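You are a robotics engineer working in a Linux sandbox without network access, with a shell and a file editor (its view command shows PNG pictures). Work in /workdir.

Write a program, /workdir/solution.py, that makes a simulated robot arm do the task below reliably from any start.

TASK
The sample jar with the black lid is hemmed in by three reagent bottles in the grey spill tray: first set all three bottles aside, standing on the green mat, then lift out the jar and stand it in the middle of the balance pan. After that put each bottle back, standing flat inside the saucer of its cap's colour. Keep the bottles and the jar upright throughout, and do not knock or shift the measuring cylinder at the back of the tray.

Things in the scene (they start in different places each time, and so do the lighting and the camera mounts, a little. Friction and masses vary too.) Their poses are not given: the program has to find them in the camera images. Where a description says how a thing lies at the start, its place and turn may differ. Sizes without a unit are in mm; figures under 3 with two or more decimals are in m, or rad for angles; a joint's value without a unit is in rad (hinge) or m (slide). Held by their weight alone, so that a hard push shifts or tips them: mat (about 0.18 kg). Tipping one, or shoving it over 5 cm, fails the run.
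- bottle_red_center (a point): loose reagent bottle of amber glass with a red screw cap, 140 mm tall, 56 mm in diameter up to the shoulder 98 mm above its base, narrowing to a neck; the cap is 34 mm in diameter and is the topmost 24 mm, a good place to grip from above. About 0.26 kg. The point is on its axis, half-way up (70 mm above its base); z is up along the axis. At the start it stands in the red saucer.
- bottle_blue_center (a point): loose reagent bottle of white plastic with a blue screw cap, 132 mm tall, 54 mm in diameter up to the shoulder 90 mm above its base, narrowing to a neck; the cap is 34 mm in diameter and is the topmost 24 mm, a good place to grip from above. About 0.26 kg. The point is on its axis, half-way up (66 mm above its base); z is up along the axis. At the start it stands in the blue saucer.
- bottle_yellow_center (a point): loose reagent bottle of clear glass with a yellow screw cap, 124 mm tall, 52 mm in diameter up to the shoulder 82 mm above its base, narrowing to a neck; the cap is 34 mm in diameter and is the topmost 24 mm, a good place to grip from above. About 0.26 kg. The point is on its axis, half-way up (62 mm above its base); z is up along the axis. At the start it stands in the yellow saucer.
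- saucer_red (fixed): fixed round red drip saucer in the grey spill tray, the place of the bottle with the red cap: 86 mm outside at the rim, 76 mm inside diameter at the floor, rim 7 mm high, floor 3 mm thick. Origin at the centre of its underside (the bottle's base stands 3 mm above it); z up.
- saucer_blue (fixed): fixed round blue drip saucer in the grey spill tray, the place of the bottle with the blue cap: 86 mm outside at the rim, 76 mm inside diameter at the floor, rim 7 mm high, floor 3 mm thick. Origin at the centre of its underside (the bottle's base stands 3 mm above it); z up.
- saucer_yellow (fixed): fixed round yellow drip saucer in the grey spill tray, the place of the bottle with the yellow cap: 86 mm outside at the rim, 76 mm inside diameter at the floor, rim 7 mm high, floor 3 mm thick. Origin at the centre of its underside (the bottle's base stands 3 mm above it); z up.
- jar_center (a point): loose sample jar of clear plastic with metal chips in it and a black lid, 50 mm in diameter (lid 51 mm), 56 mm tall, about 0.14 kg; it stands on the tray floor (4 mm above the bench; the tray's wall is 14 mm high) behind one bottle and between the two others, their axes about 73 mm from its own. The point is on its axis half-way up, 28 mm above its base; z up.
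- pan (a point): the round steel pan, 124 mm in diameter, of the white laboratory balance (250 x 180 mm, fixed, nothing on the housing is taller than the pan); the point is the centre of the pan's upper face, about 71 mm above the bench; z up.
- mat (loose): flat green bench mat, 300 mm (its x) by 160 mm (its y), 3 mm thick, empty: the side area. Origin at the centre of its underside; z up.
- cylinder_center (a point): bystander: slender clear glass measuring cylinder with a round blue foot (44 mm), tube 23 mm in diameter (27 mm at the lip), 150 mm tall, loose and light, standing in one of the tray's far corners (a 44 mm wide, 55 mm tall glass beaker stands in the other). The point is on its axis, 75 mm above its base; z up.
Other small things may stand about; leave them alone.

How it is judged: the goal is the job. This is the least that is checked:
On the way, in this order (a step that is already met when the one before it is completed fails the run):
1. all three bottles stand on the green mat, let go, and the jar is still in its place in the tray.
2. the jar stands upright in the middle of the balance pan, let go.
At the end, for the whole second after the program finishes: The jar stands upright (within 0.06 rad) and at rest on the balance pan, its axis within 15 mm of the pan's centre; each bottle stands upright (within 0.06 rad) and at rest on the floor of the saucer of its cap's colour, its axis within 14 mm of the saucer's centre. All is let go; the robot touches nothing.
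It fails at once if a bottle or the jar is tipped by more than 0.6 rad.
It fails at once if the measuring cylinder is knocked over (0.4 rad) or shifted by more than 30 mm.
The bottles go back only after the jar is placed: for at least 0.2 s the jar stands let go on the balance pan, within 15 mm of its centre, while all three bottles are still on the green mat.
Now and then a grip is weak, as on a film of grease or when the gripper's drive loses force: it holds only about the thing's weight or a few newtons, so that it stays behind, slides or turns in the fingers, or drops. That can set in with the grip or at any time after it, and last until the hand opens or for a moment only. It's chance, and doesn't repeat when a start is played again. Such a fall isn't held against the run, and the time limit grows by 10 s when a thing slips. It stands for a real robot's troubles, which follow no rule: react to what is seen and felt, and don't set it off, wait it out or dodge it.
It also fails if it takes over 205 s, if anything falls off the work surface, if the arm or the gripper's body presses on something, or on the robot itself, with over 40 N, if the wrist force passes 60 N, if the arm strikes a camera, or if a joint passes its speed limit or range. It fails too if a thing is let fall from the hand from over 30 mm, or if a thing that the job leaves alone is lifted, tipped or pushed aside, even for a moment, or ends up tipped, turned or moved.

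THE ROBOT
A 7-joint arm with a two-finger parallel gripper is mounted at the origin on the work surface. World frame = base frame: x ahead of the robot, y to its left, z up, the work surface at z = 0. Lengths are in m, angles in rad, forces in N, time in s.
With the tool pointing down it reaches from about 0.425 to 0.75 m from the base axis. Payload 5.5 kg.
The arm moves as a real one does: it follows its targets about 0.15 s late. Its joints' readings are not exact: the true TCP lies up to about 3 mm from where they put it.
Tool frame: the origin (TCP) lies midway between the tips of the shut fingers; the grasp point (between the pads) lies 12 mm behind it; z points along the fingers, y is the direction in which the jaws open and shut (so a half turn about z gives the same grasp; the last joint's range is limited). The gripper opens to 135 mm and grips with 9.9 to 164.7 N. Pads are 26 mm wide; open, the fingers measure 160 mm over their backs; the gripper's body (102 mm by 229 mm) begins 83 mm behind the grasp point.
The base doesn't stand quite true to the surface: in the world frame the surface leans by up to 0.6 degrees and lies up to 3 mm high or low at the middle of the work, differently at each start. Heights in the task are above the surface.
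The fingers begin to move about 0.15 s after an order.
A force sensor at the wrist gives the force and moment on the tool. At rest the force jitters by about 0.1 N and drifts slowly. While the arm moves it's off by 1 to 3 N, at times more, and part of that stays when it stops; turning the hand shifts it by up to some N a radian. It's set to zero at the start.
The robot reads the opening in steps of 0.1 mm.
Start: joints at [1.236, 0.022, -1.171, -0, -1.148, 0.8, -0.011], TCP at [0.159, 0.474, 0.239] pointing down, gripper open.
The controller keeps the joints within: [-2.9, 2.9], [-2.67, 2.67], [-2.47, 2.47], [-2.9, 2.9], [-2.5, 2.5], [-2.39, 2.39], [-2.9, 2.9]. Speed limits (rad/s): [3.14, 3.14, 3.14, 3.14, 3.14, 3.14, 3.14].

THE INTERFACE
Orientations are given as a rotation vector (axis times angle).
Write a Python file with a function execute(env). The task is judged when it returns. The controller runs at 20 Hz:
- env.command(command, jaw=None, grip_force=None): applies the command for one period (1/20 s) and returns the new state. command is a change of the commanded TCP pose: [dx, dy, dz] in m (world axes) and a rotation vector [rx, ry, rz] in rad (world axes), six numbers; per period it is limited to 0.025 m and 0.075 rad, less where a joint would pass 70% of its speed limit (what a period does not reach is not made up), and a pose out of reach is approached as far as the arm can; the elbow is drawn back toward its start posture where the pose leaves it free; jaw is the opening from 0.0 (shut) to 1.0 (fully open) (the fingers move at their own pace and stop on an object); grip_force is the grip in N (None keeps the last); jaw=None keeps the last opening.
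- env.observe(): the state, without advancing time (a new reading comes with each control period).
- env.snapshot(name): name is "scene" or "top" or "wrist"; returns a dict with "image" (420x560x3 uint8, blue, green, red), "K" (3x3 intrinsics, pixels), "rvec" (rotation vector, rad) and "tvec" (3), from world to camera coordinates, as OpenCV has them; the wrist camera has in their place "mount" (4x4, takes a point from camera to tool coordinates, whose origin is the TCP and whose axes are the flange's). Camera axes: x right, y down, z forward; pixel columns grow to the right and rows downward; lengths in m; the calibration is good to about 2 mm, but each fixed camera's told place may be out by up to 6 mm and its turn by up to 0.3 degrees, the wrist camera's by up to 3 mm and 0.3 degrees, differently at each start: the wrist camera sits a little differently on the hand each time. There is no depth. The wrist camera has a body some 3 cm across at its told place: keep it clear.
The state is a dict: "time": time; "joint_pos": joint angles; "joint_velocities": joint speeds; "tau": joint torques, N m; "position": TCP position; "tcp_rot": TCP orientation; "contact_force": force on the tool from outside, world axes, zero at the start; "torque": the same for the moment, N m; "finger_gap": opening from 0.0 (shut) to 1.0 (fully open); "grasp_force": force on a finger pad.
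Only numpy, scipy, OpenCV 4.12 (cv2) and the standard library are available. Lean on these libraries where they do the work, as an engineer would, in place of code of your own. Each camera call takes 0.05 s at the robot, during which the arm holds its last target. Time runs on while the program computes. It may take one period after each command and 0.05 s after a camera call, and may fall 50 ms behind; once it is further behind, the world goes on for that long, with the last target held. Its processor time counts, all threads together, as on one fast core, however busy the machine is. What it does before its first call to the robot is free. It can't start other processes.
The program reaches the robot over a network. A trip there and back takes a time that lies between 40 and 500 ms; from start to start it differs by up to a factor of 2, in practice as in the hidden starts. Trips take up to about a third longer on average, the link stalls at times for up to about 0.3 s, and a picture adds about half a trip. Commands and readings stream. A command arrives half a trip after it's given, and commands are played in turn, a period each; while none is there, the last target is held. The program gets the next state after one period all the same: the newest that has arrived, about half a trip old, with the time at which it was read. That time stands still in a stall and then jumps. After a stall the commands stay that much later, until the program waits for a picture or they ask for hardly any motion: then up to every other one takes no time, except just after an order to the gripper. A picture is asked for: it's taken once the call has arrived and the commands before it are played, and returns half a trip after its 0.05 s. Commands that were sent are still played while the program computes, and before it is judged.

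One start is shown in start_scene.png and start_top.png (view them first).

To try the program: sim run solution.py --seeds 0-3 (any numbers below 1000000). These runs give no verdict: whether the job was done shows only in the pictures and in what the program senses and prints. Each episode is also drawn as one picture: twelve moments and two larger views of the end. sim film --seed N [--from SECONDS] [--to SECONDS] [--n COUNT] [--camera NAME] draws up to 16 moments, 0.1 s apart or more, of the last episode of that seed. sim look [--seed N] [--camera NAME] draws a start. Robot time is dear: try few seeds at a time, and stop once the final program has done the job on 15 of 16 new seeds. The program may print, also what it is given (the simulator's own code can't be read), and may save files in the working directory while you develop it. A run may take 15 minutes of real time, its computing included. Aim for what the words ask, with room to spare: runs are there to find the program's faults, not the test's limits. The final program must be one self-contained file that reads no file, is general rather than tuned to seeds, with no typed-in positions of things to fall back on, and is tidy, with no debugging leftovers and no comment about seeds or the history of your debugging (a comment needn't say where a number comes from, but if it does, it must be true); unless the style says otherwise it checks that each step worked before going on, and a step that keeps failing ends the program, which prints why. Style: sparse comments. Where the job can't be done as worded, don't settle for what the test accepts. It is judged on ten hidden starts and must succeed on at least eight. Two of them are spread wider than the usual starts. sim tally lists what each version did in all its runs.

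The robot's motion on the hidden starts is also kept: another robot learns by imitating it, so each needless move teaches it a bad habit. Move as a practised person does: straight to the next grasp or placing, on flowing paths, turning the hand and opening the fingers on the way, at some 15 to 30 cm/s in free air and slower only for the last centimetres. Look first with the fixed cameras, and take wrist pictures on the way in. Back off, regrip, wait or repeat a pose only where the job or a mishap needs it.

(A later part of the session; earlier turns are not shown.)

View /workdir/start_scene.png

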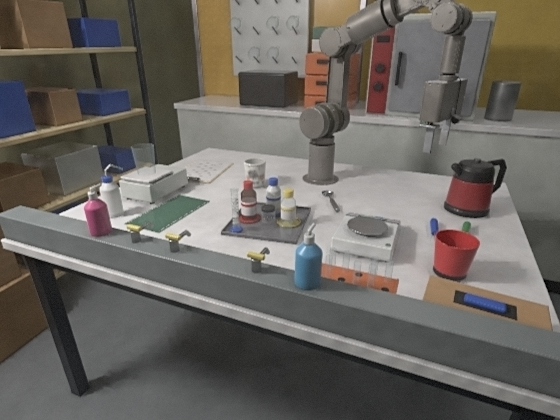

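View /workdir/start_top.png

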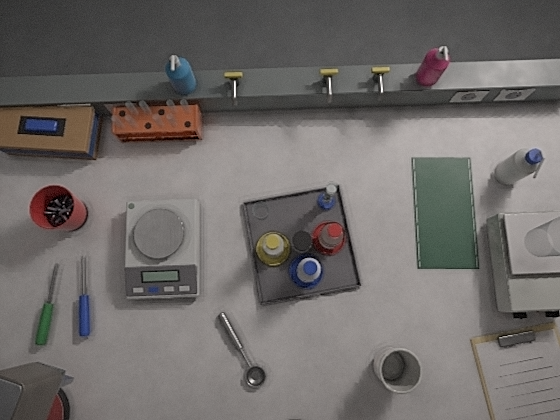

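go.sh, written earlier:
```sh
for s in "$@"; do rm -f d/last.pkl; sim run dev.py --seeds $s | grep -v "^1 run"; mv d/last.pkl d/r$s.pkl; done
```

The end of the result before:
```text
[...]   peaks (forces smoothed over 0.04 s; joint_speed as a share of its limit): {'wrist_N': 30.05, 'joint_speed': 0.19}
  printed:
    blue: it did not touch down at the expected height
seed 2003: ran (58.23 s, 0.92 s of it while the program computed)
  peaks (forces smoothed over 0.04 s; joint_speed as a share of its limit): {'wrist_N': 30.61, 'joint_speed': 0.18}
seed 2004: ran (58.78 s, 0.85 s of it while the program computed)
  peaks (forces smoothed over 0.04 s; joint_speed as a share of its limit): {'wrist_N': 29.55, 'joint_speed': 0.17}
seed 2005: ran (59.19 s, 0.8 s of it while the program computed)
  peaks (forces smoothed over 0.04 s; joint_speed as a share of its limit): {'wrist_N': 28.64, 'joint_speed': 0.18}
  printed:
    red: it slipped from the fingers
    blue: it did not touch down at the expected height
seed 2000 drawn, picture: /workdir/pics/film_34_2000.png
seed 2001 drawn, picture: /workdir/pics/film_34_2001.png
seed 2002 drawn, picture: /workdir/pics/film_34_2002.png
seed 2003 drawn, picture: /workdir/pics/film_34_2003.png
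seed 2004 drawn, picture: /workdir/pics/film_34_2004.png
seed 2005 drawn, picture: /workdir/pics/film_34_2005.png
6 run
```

```bash
cd /workdir; cat > ends.py <<'E'
import cv2,sys,glob,numpy as np
I=[]
for s in sys.argv[1:]:
    im=cv2.imread(sorted(glob.glob(f'pics/film_*_{s}.png'))[-1])[675:]; im=np.hstack([im[:350,:600],im[60:410,600:]]); cv2.putText(im,s,(10,40),0,.8,(255,0,255),2); I.append(cv2.resize(im,None,fx=.8,fy=.8,interpolation=cv2.INTER_AREA))
if len(I)%2: I.append(I[0]*0)
cv2.imwrite('m.png',np.vstack([np.hstack(I[i:i+2]) for i in range(0,len(I),2)]))
E
python3 ends.py 2000 2001 2002 2003 2004 2005
```

View /workdir/m.png

View /workdir/pics/film_34_2002.png

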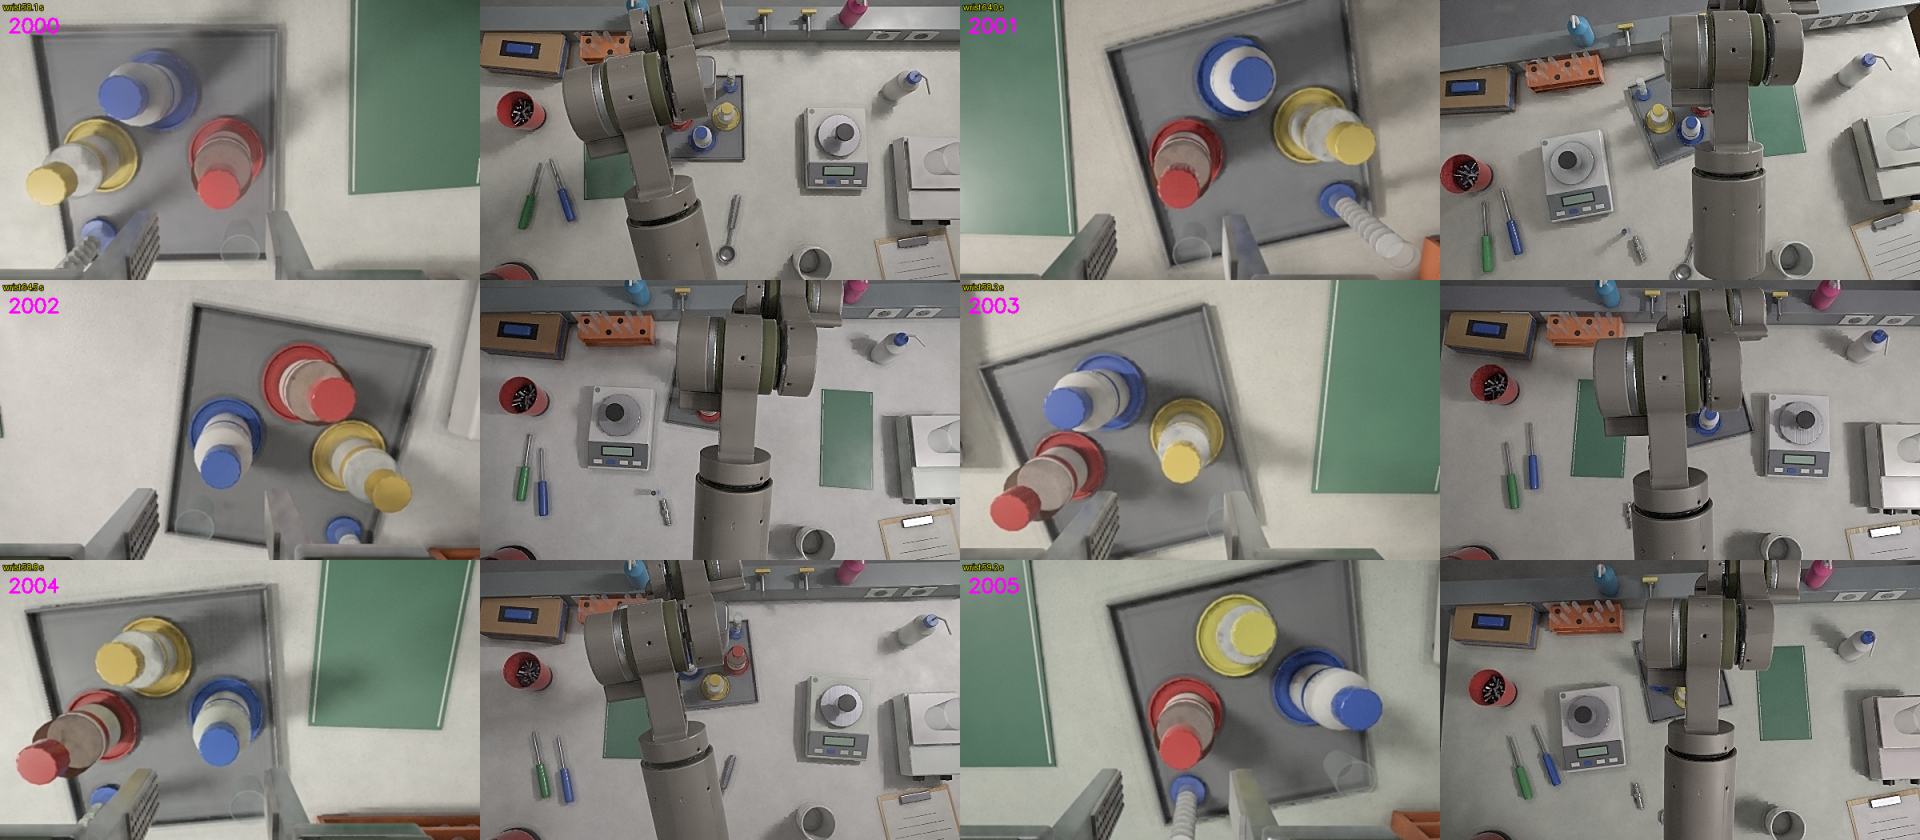

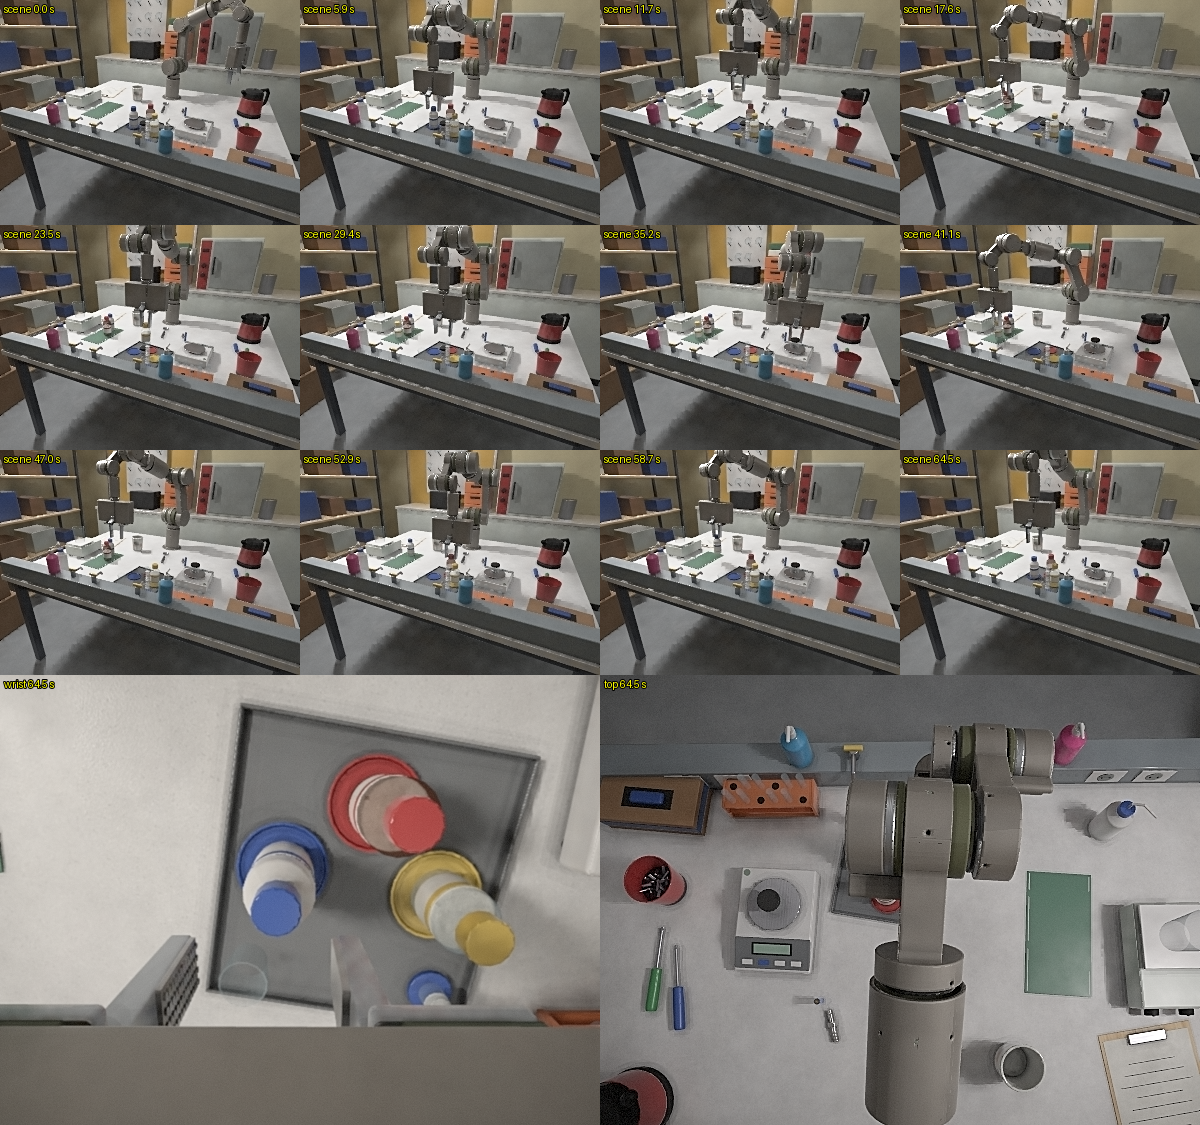

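```bash
cd /workdir; bash go.sh 2005; cat > t15.py <<'E'
import pickle,sys,numpy as np
np.set_printoptions(precision=4,suppress=True)
log,_=pickle.load(open(f'd/r{sys.argv[1]}.pkl','rb'))
for i,(a,l) in enumerate(zip(log,log[1:])):
    if a[1]==0 and l[1]>0:
        k=i
        while log[k][1]==0: k-=1
        g=[x[3] for x in log[k+1:i+1] if x[3]['grasp_force']>7]
        print(round(l[3]['time'],1),'grip z',round(g[0]['position'][2],4),'down',log[i-1][3]['position'],'gap',sorted({round(x['finger_gap']*135,1) for x in g}),'minF',round(min(x['grasp_force'] for x in g[2:]),1))
E
python3 t15.py 2005
```

```text
seed 2005: ran (55.81 s, 0.78 s of it while the program computed)
  peaks (forces smoothed over 0.04 s; joint_speed as a share of its limit): {'wrist_N': 25.11, 'joint_speed': 0.18}
seed 2005 drawn, picture: /workdir/pics/film_35_2005.png
9.3 grip z 0.1277 down [ 0.496  -0.2481  0.1207] gap [33.6] minF 14.0
15.9 grip z 0.1117 down [ 0.5832 -0.2476  0.1055] gap [33.6] minF 14.0
23.4 grip z 0.1197 down [ 0.6706 -0.2479  0.1131] gap [33.6, 33.7] minF 14.0
31.4 grip z 0.0407 down [0.5231 0.3206 0.1088] gap [50.6] minF 14.0
39.5 grip z 0.1129 down [0.6464 0.1085 0.1194] gap [33.6, 33.7] minF 14.0
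46.4 grip z 0.1054 down [0.5898 0.0229 0.1114] gap [33.6] minF 14.0
52.9 grip z 0.1207 down [ 0.6771 -0.0334  0.1275] gap [33.6] minF 14.0
```

```bash
cd /workdir; sim run solution.py --seeds 2006-2015 | grep -v drawn; python3 ends.py $(seq 2006 2015)
```

View /workdir/m.png

```text
seed 2006: ran (60.14 s, 0.87 s of it while the program computed)
  peaks (forces smoothed over 0.04 s; joint_speed as a share of its limit): {'wrist_N': 31.59, 'joint_speed': 0.18}
seed 2007: ran (68.47 s, 0.98 s of it while the program computed)
  peaks (forces smoothed over 0.04 s; joint_speed as a share of its limit): {'wrist_N': 26.88, 'joint_speed': 0.18}
  printed:
    blue: it slipped from the fingers
    yellow: it slipped from the fingers
seed 2008: ran (57.51 s, 0.93 s of it while the program computed)
  peaks (forces smoothed over 0.04 s; joint_speed as a share of its limit): {'wrist_N': 31.03, 'joint_speed': 0.2}
seed 2009: ran (60.18 s, 0.92 s of it while the program computed)
  peaks (forces smoothed over 0.04 s; joint_speed as a share of its limit): {'wrist_N': 28.76, 'joint_speed': 0.2}
  printed:
    red: it slipped from the fingers
seed 2010: ran (59.77 s, 0.79 s of it while the program computed)
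  peaks (forces smoothed over 0.04 s; joint_speed as a share of its limit): {'wrist_N': 29.57, 'joint_speed': 0.2}
  printed:
    blue: it slipped from the fingers
seed 2011: ran (61.93 s, 0.88 s of it while the program computed)
  peaks (forces smoothed over 0.04 s; joint_speed as a share of its limit): {'wrist_N': 30.55, 'joint_speed': 0.43}
  printed:
    blue: it slipped from the fingers
seed 2012: ran (55.63 s, 0.79 s of it while the program computed)
  peaks (forces smoothed over 0.04 s; joint_speed as a share of its limit): {'wrist_N': 30.43, 'joint_speed': 0.17}
seed 2013: ran (63.96 s, 0.94 s of it while the program computed)
  peaks (forces smoothed over 0.04 s; joint_speed as a share of its limit): {'wrist_N': 29.25, 'joint_speed': 0.18}
  printed:
    jar: it slipped from the fingers
seed 2014: ran (61.53 s, 0.7 s of it while the program computed)
  peaks (forces smoothed over 0.04 s; joint_speed as a share of its limit): {'wrist_N': 30.75, 'joint_speed': 0.18}
  printed:
    blue: it did not touch down at the expected height
seed 2015: ran (57.82 s, 0.75 s of it while the program computed)
  peaks (forces smoothed over 0.04 s; joint_speed as a share of its limit): {'wrist_N': 29.32, 'joint_speed': 0.26}
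10 run
```

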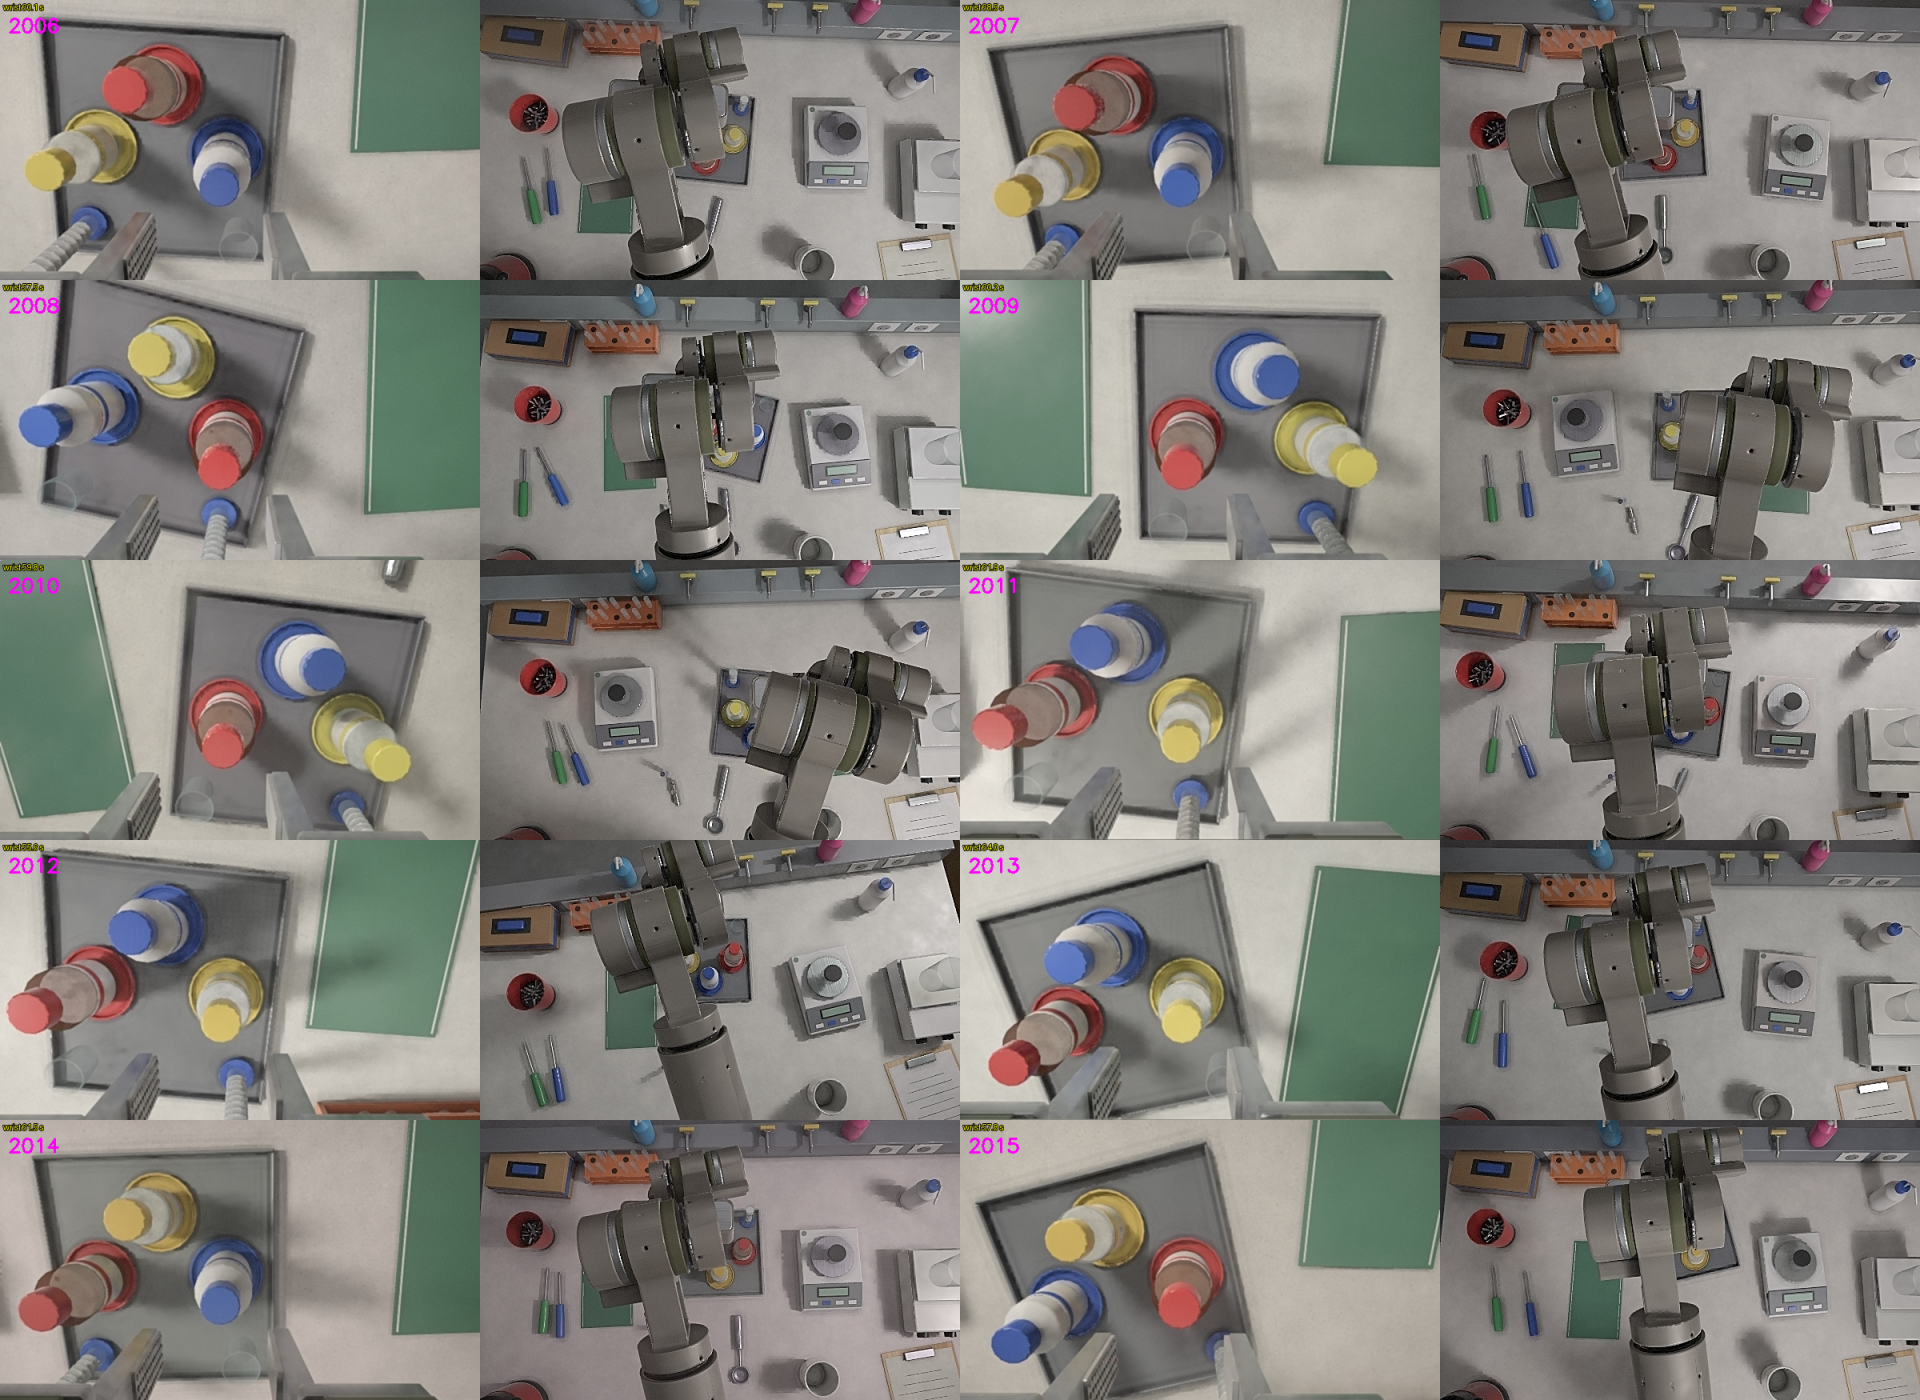

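```bash
cd /workdir; python3 - <<'E'
import cv2,glob,numpy as np
R=[]
for s in (2003,2013,2015):
    im=cv2.imread(sorted(glob.glob(f'pics/film_*_{s}.png'))[-1])
    R.append(np.hstack([cv2.resize(im[y+80:y+160,x+80:x+230],None,fx=4,fy=4,interpolation=cv2.INTER_CUBIC) for x,y in ((0,0),(600,225),(900,450))]))
cv2.imwrite('m.png',np.vstack(R))
E
sim tally; grep -n "print\|open(" solution.py
```

View /workdir/m.png

```text
version 1, probe.py: 1 runs, on seeds 0; peak wrist force 0 N, highest fall 0 mm, largest shift of a thing to be left alone 0 mm
version 2, probe.py: 8 runs, on seeds 0-7; peak wrist force 0 N, highest fall 0 mm, largest shift of a thing to be left alone 0 mm
version 3, exp1.py: 1 runs, on seeds 5; peak wrist force 25 N, highest fall 0 mm, largest shift of a thing to be left alone 0 mm
version 4, dev.py: 13 runs, on seeds 1,4,7,101-102,109,112,116,120,137,2005; peak wrist force 34 N, highest fall 0 mm, largest shift of a thing to be left alone 0 mm
version 5, inj.py: 2 runs, on seeds 2-3; peak wrist force 32 N, highest fall 52 mm, largest shift of a thing to be left alone 0 mm
version 6, inj.py: 4 runs, on seeds 2,6; peak wrist force 28 N, highest fall 81 mm, largest shift of a thing to be left alone 0 mm
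version 7, solution.py as it stands: 16 runs, on seeds 2000-2015; peak wrist force 32 N, highest fall 0 mm, largest shift of a thing to be left alone 0 mm
627:            print(f"{thing.name}: {reason}")
675:        print(f"Stopped: {failure}")
```

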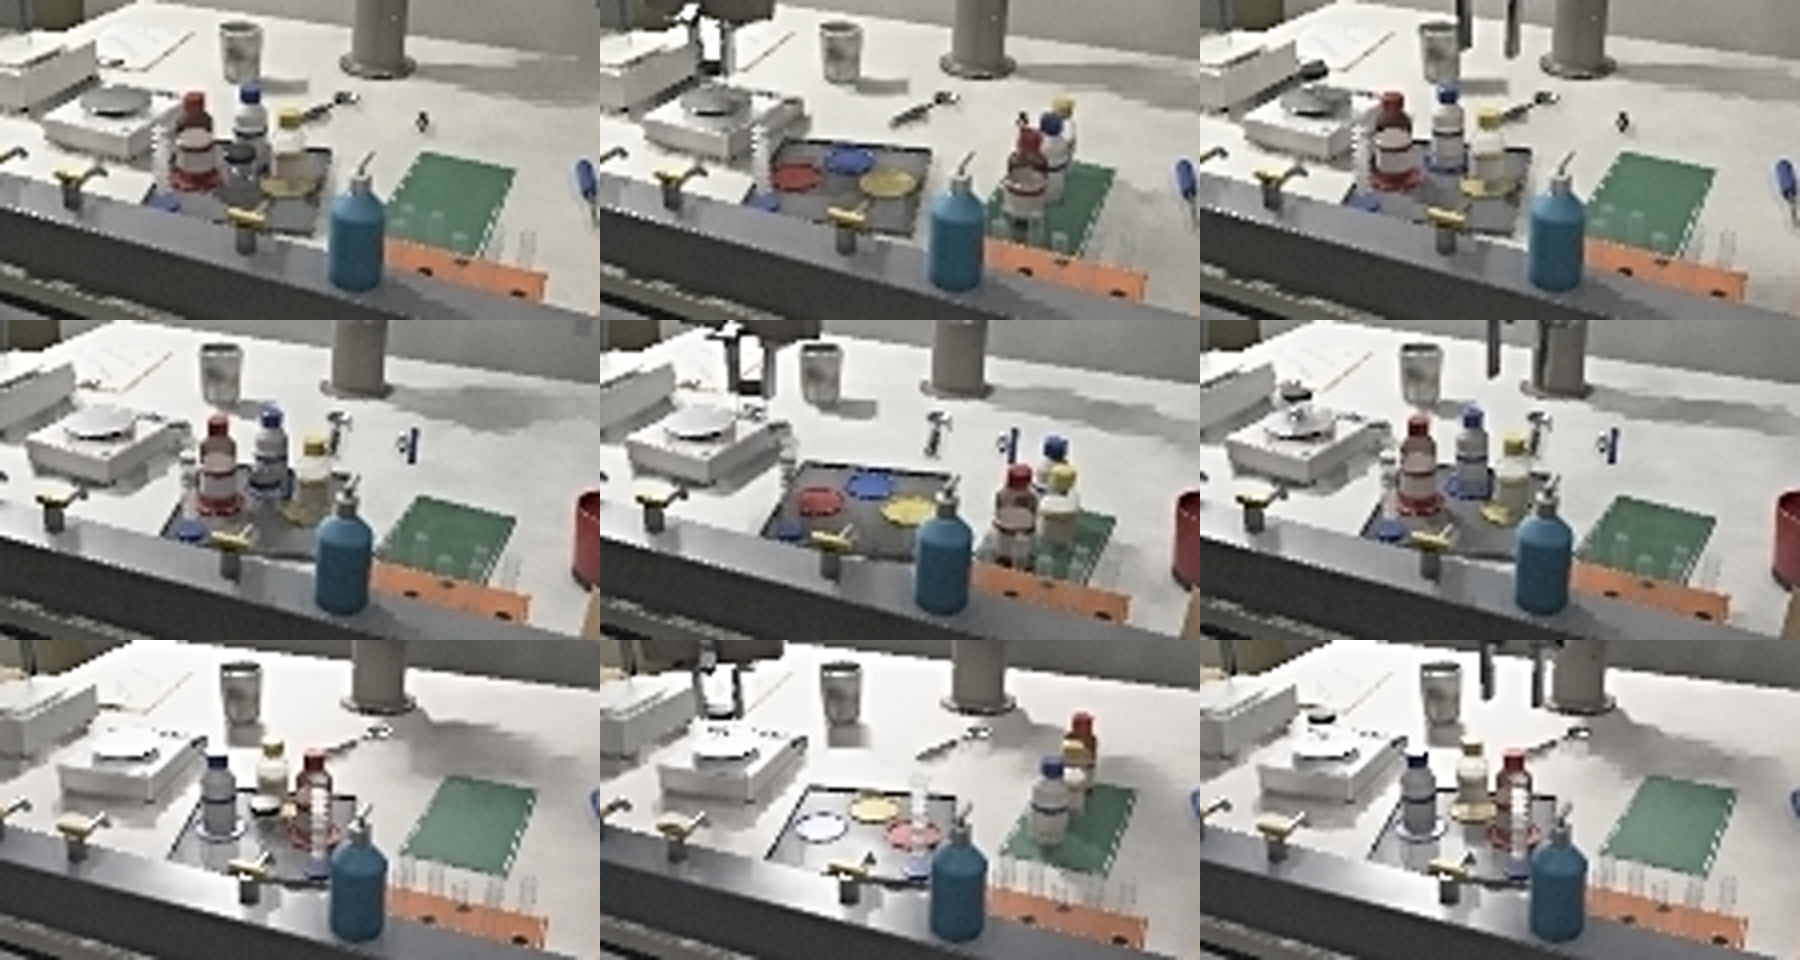

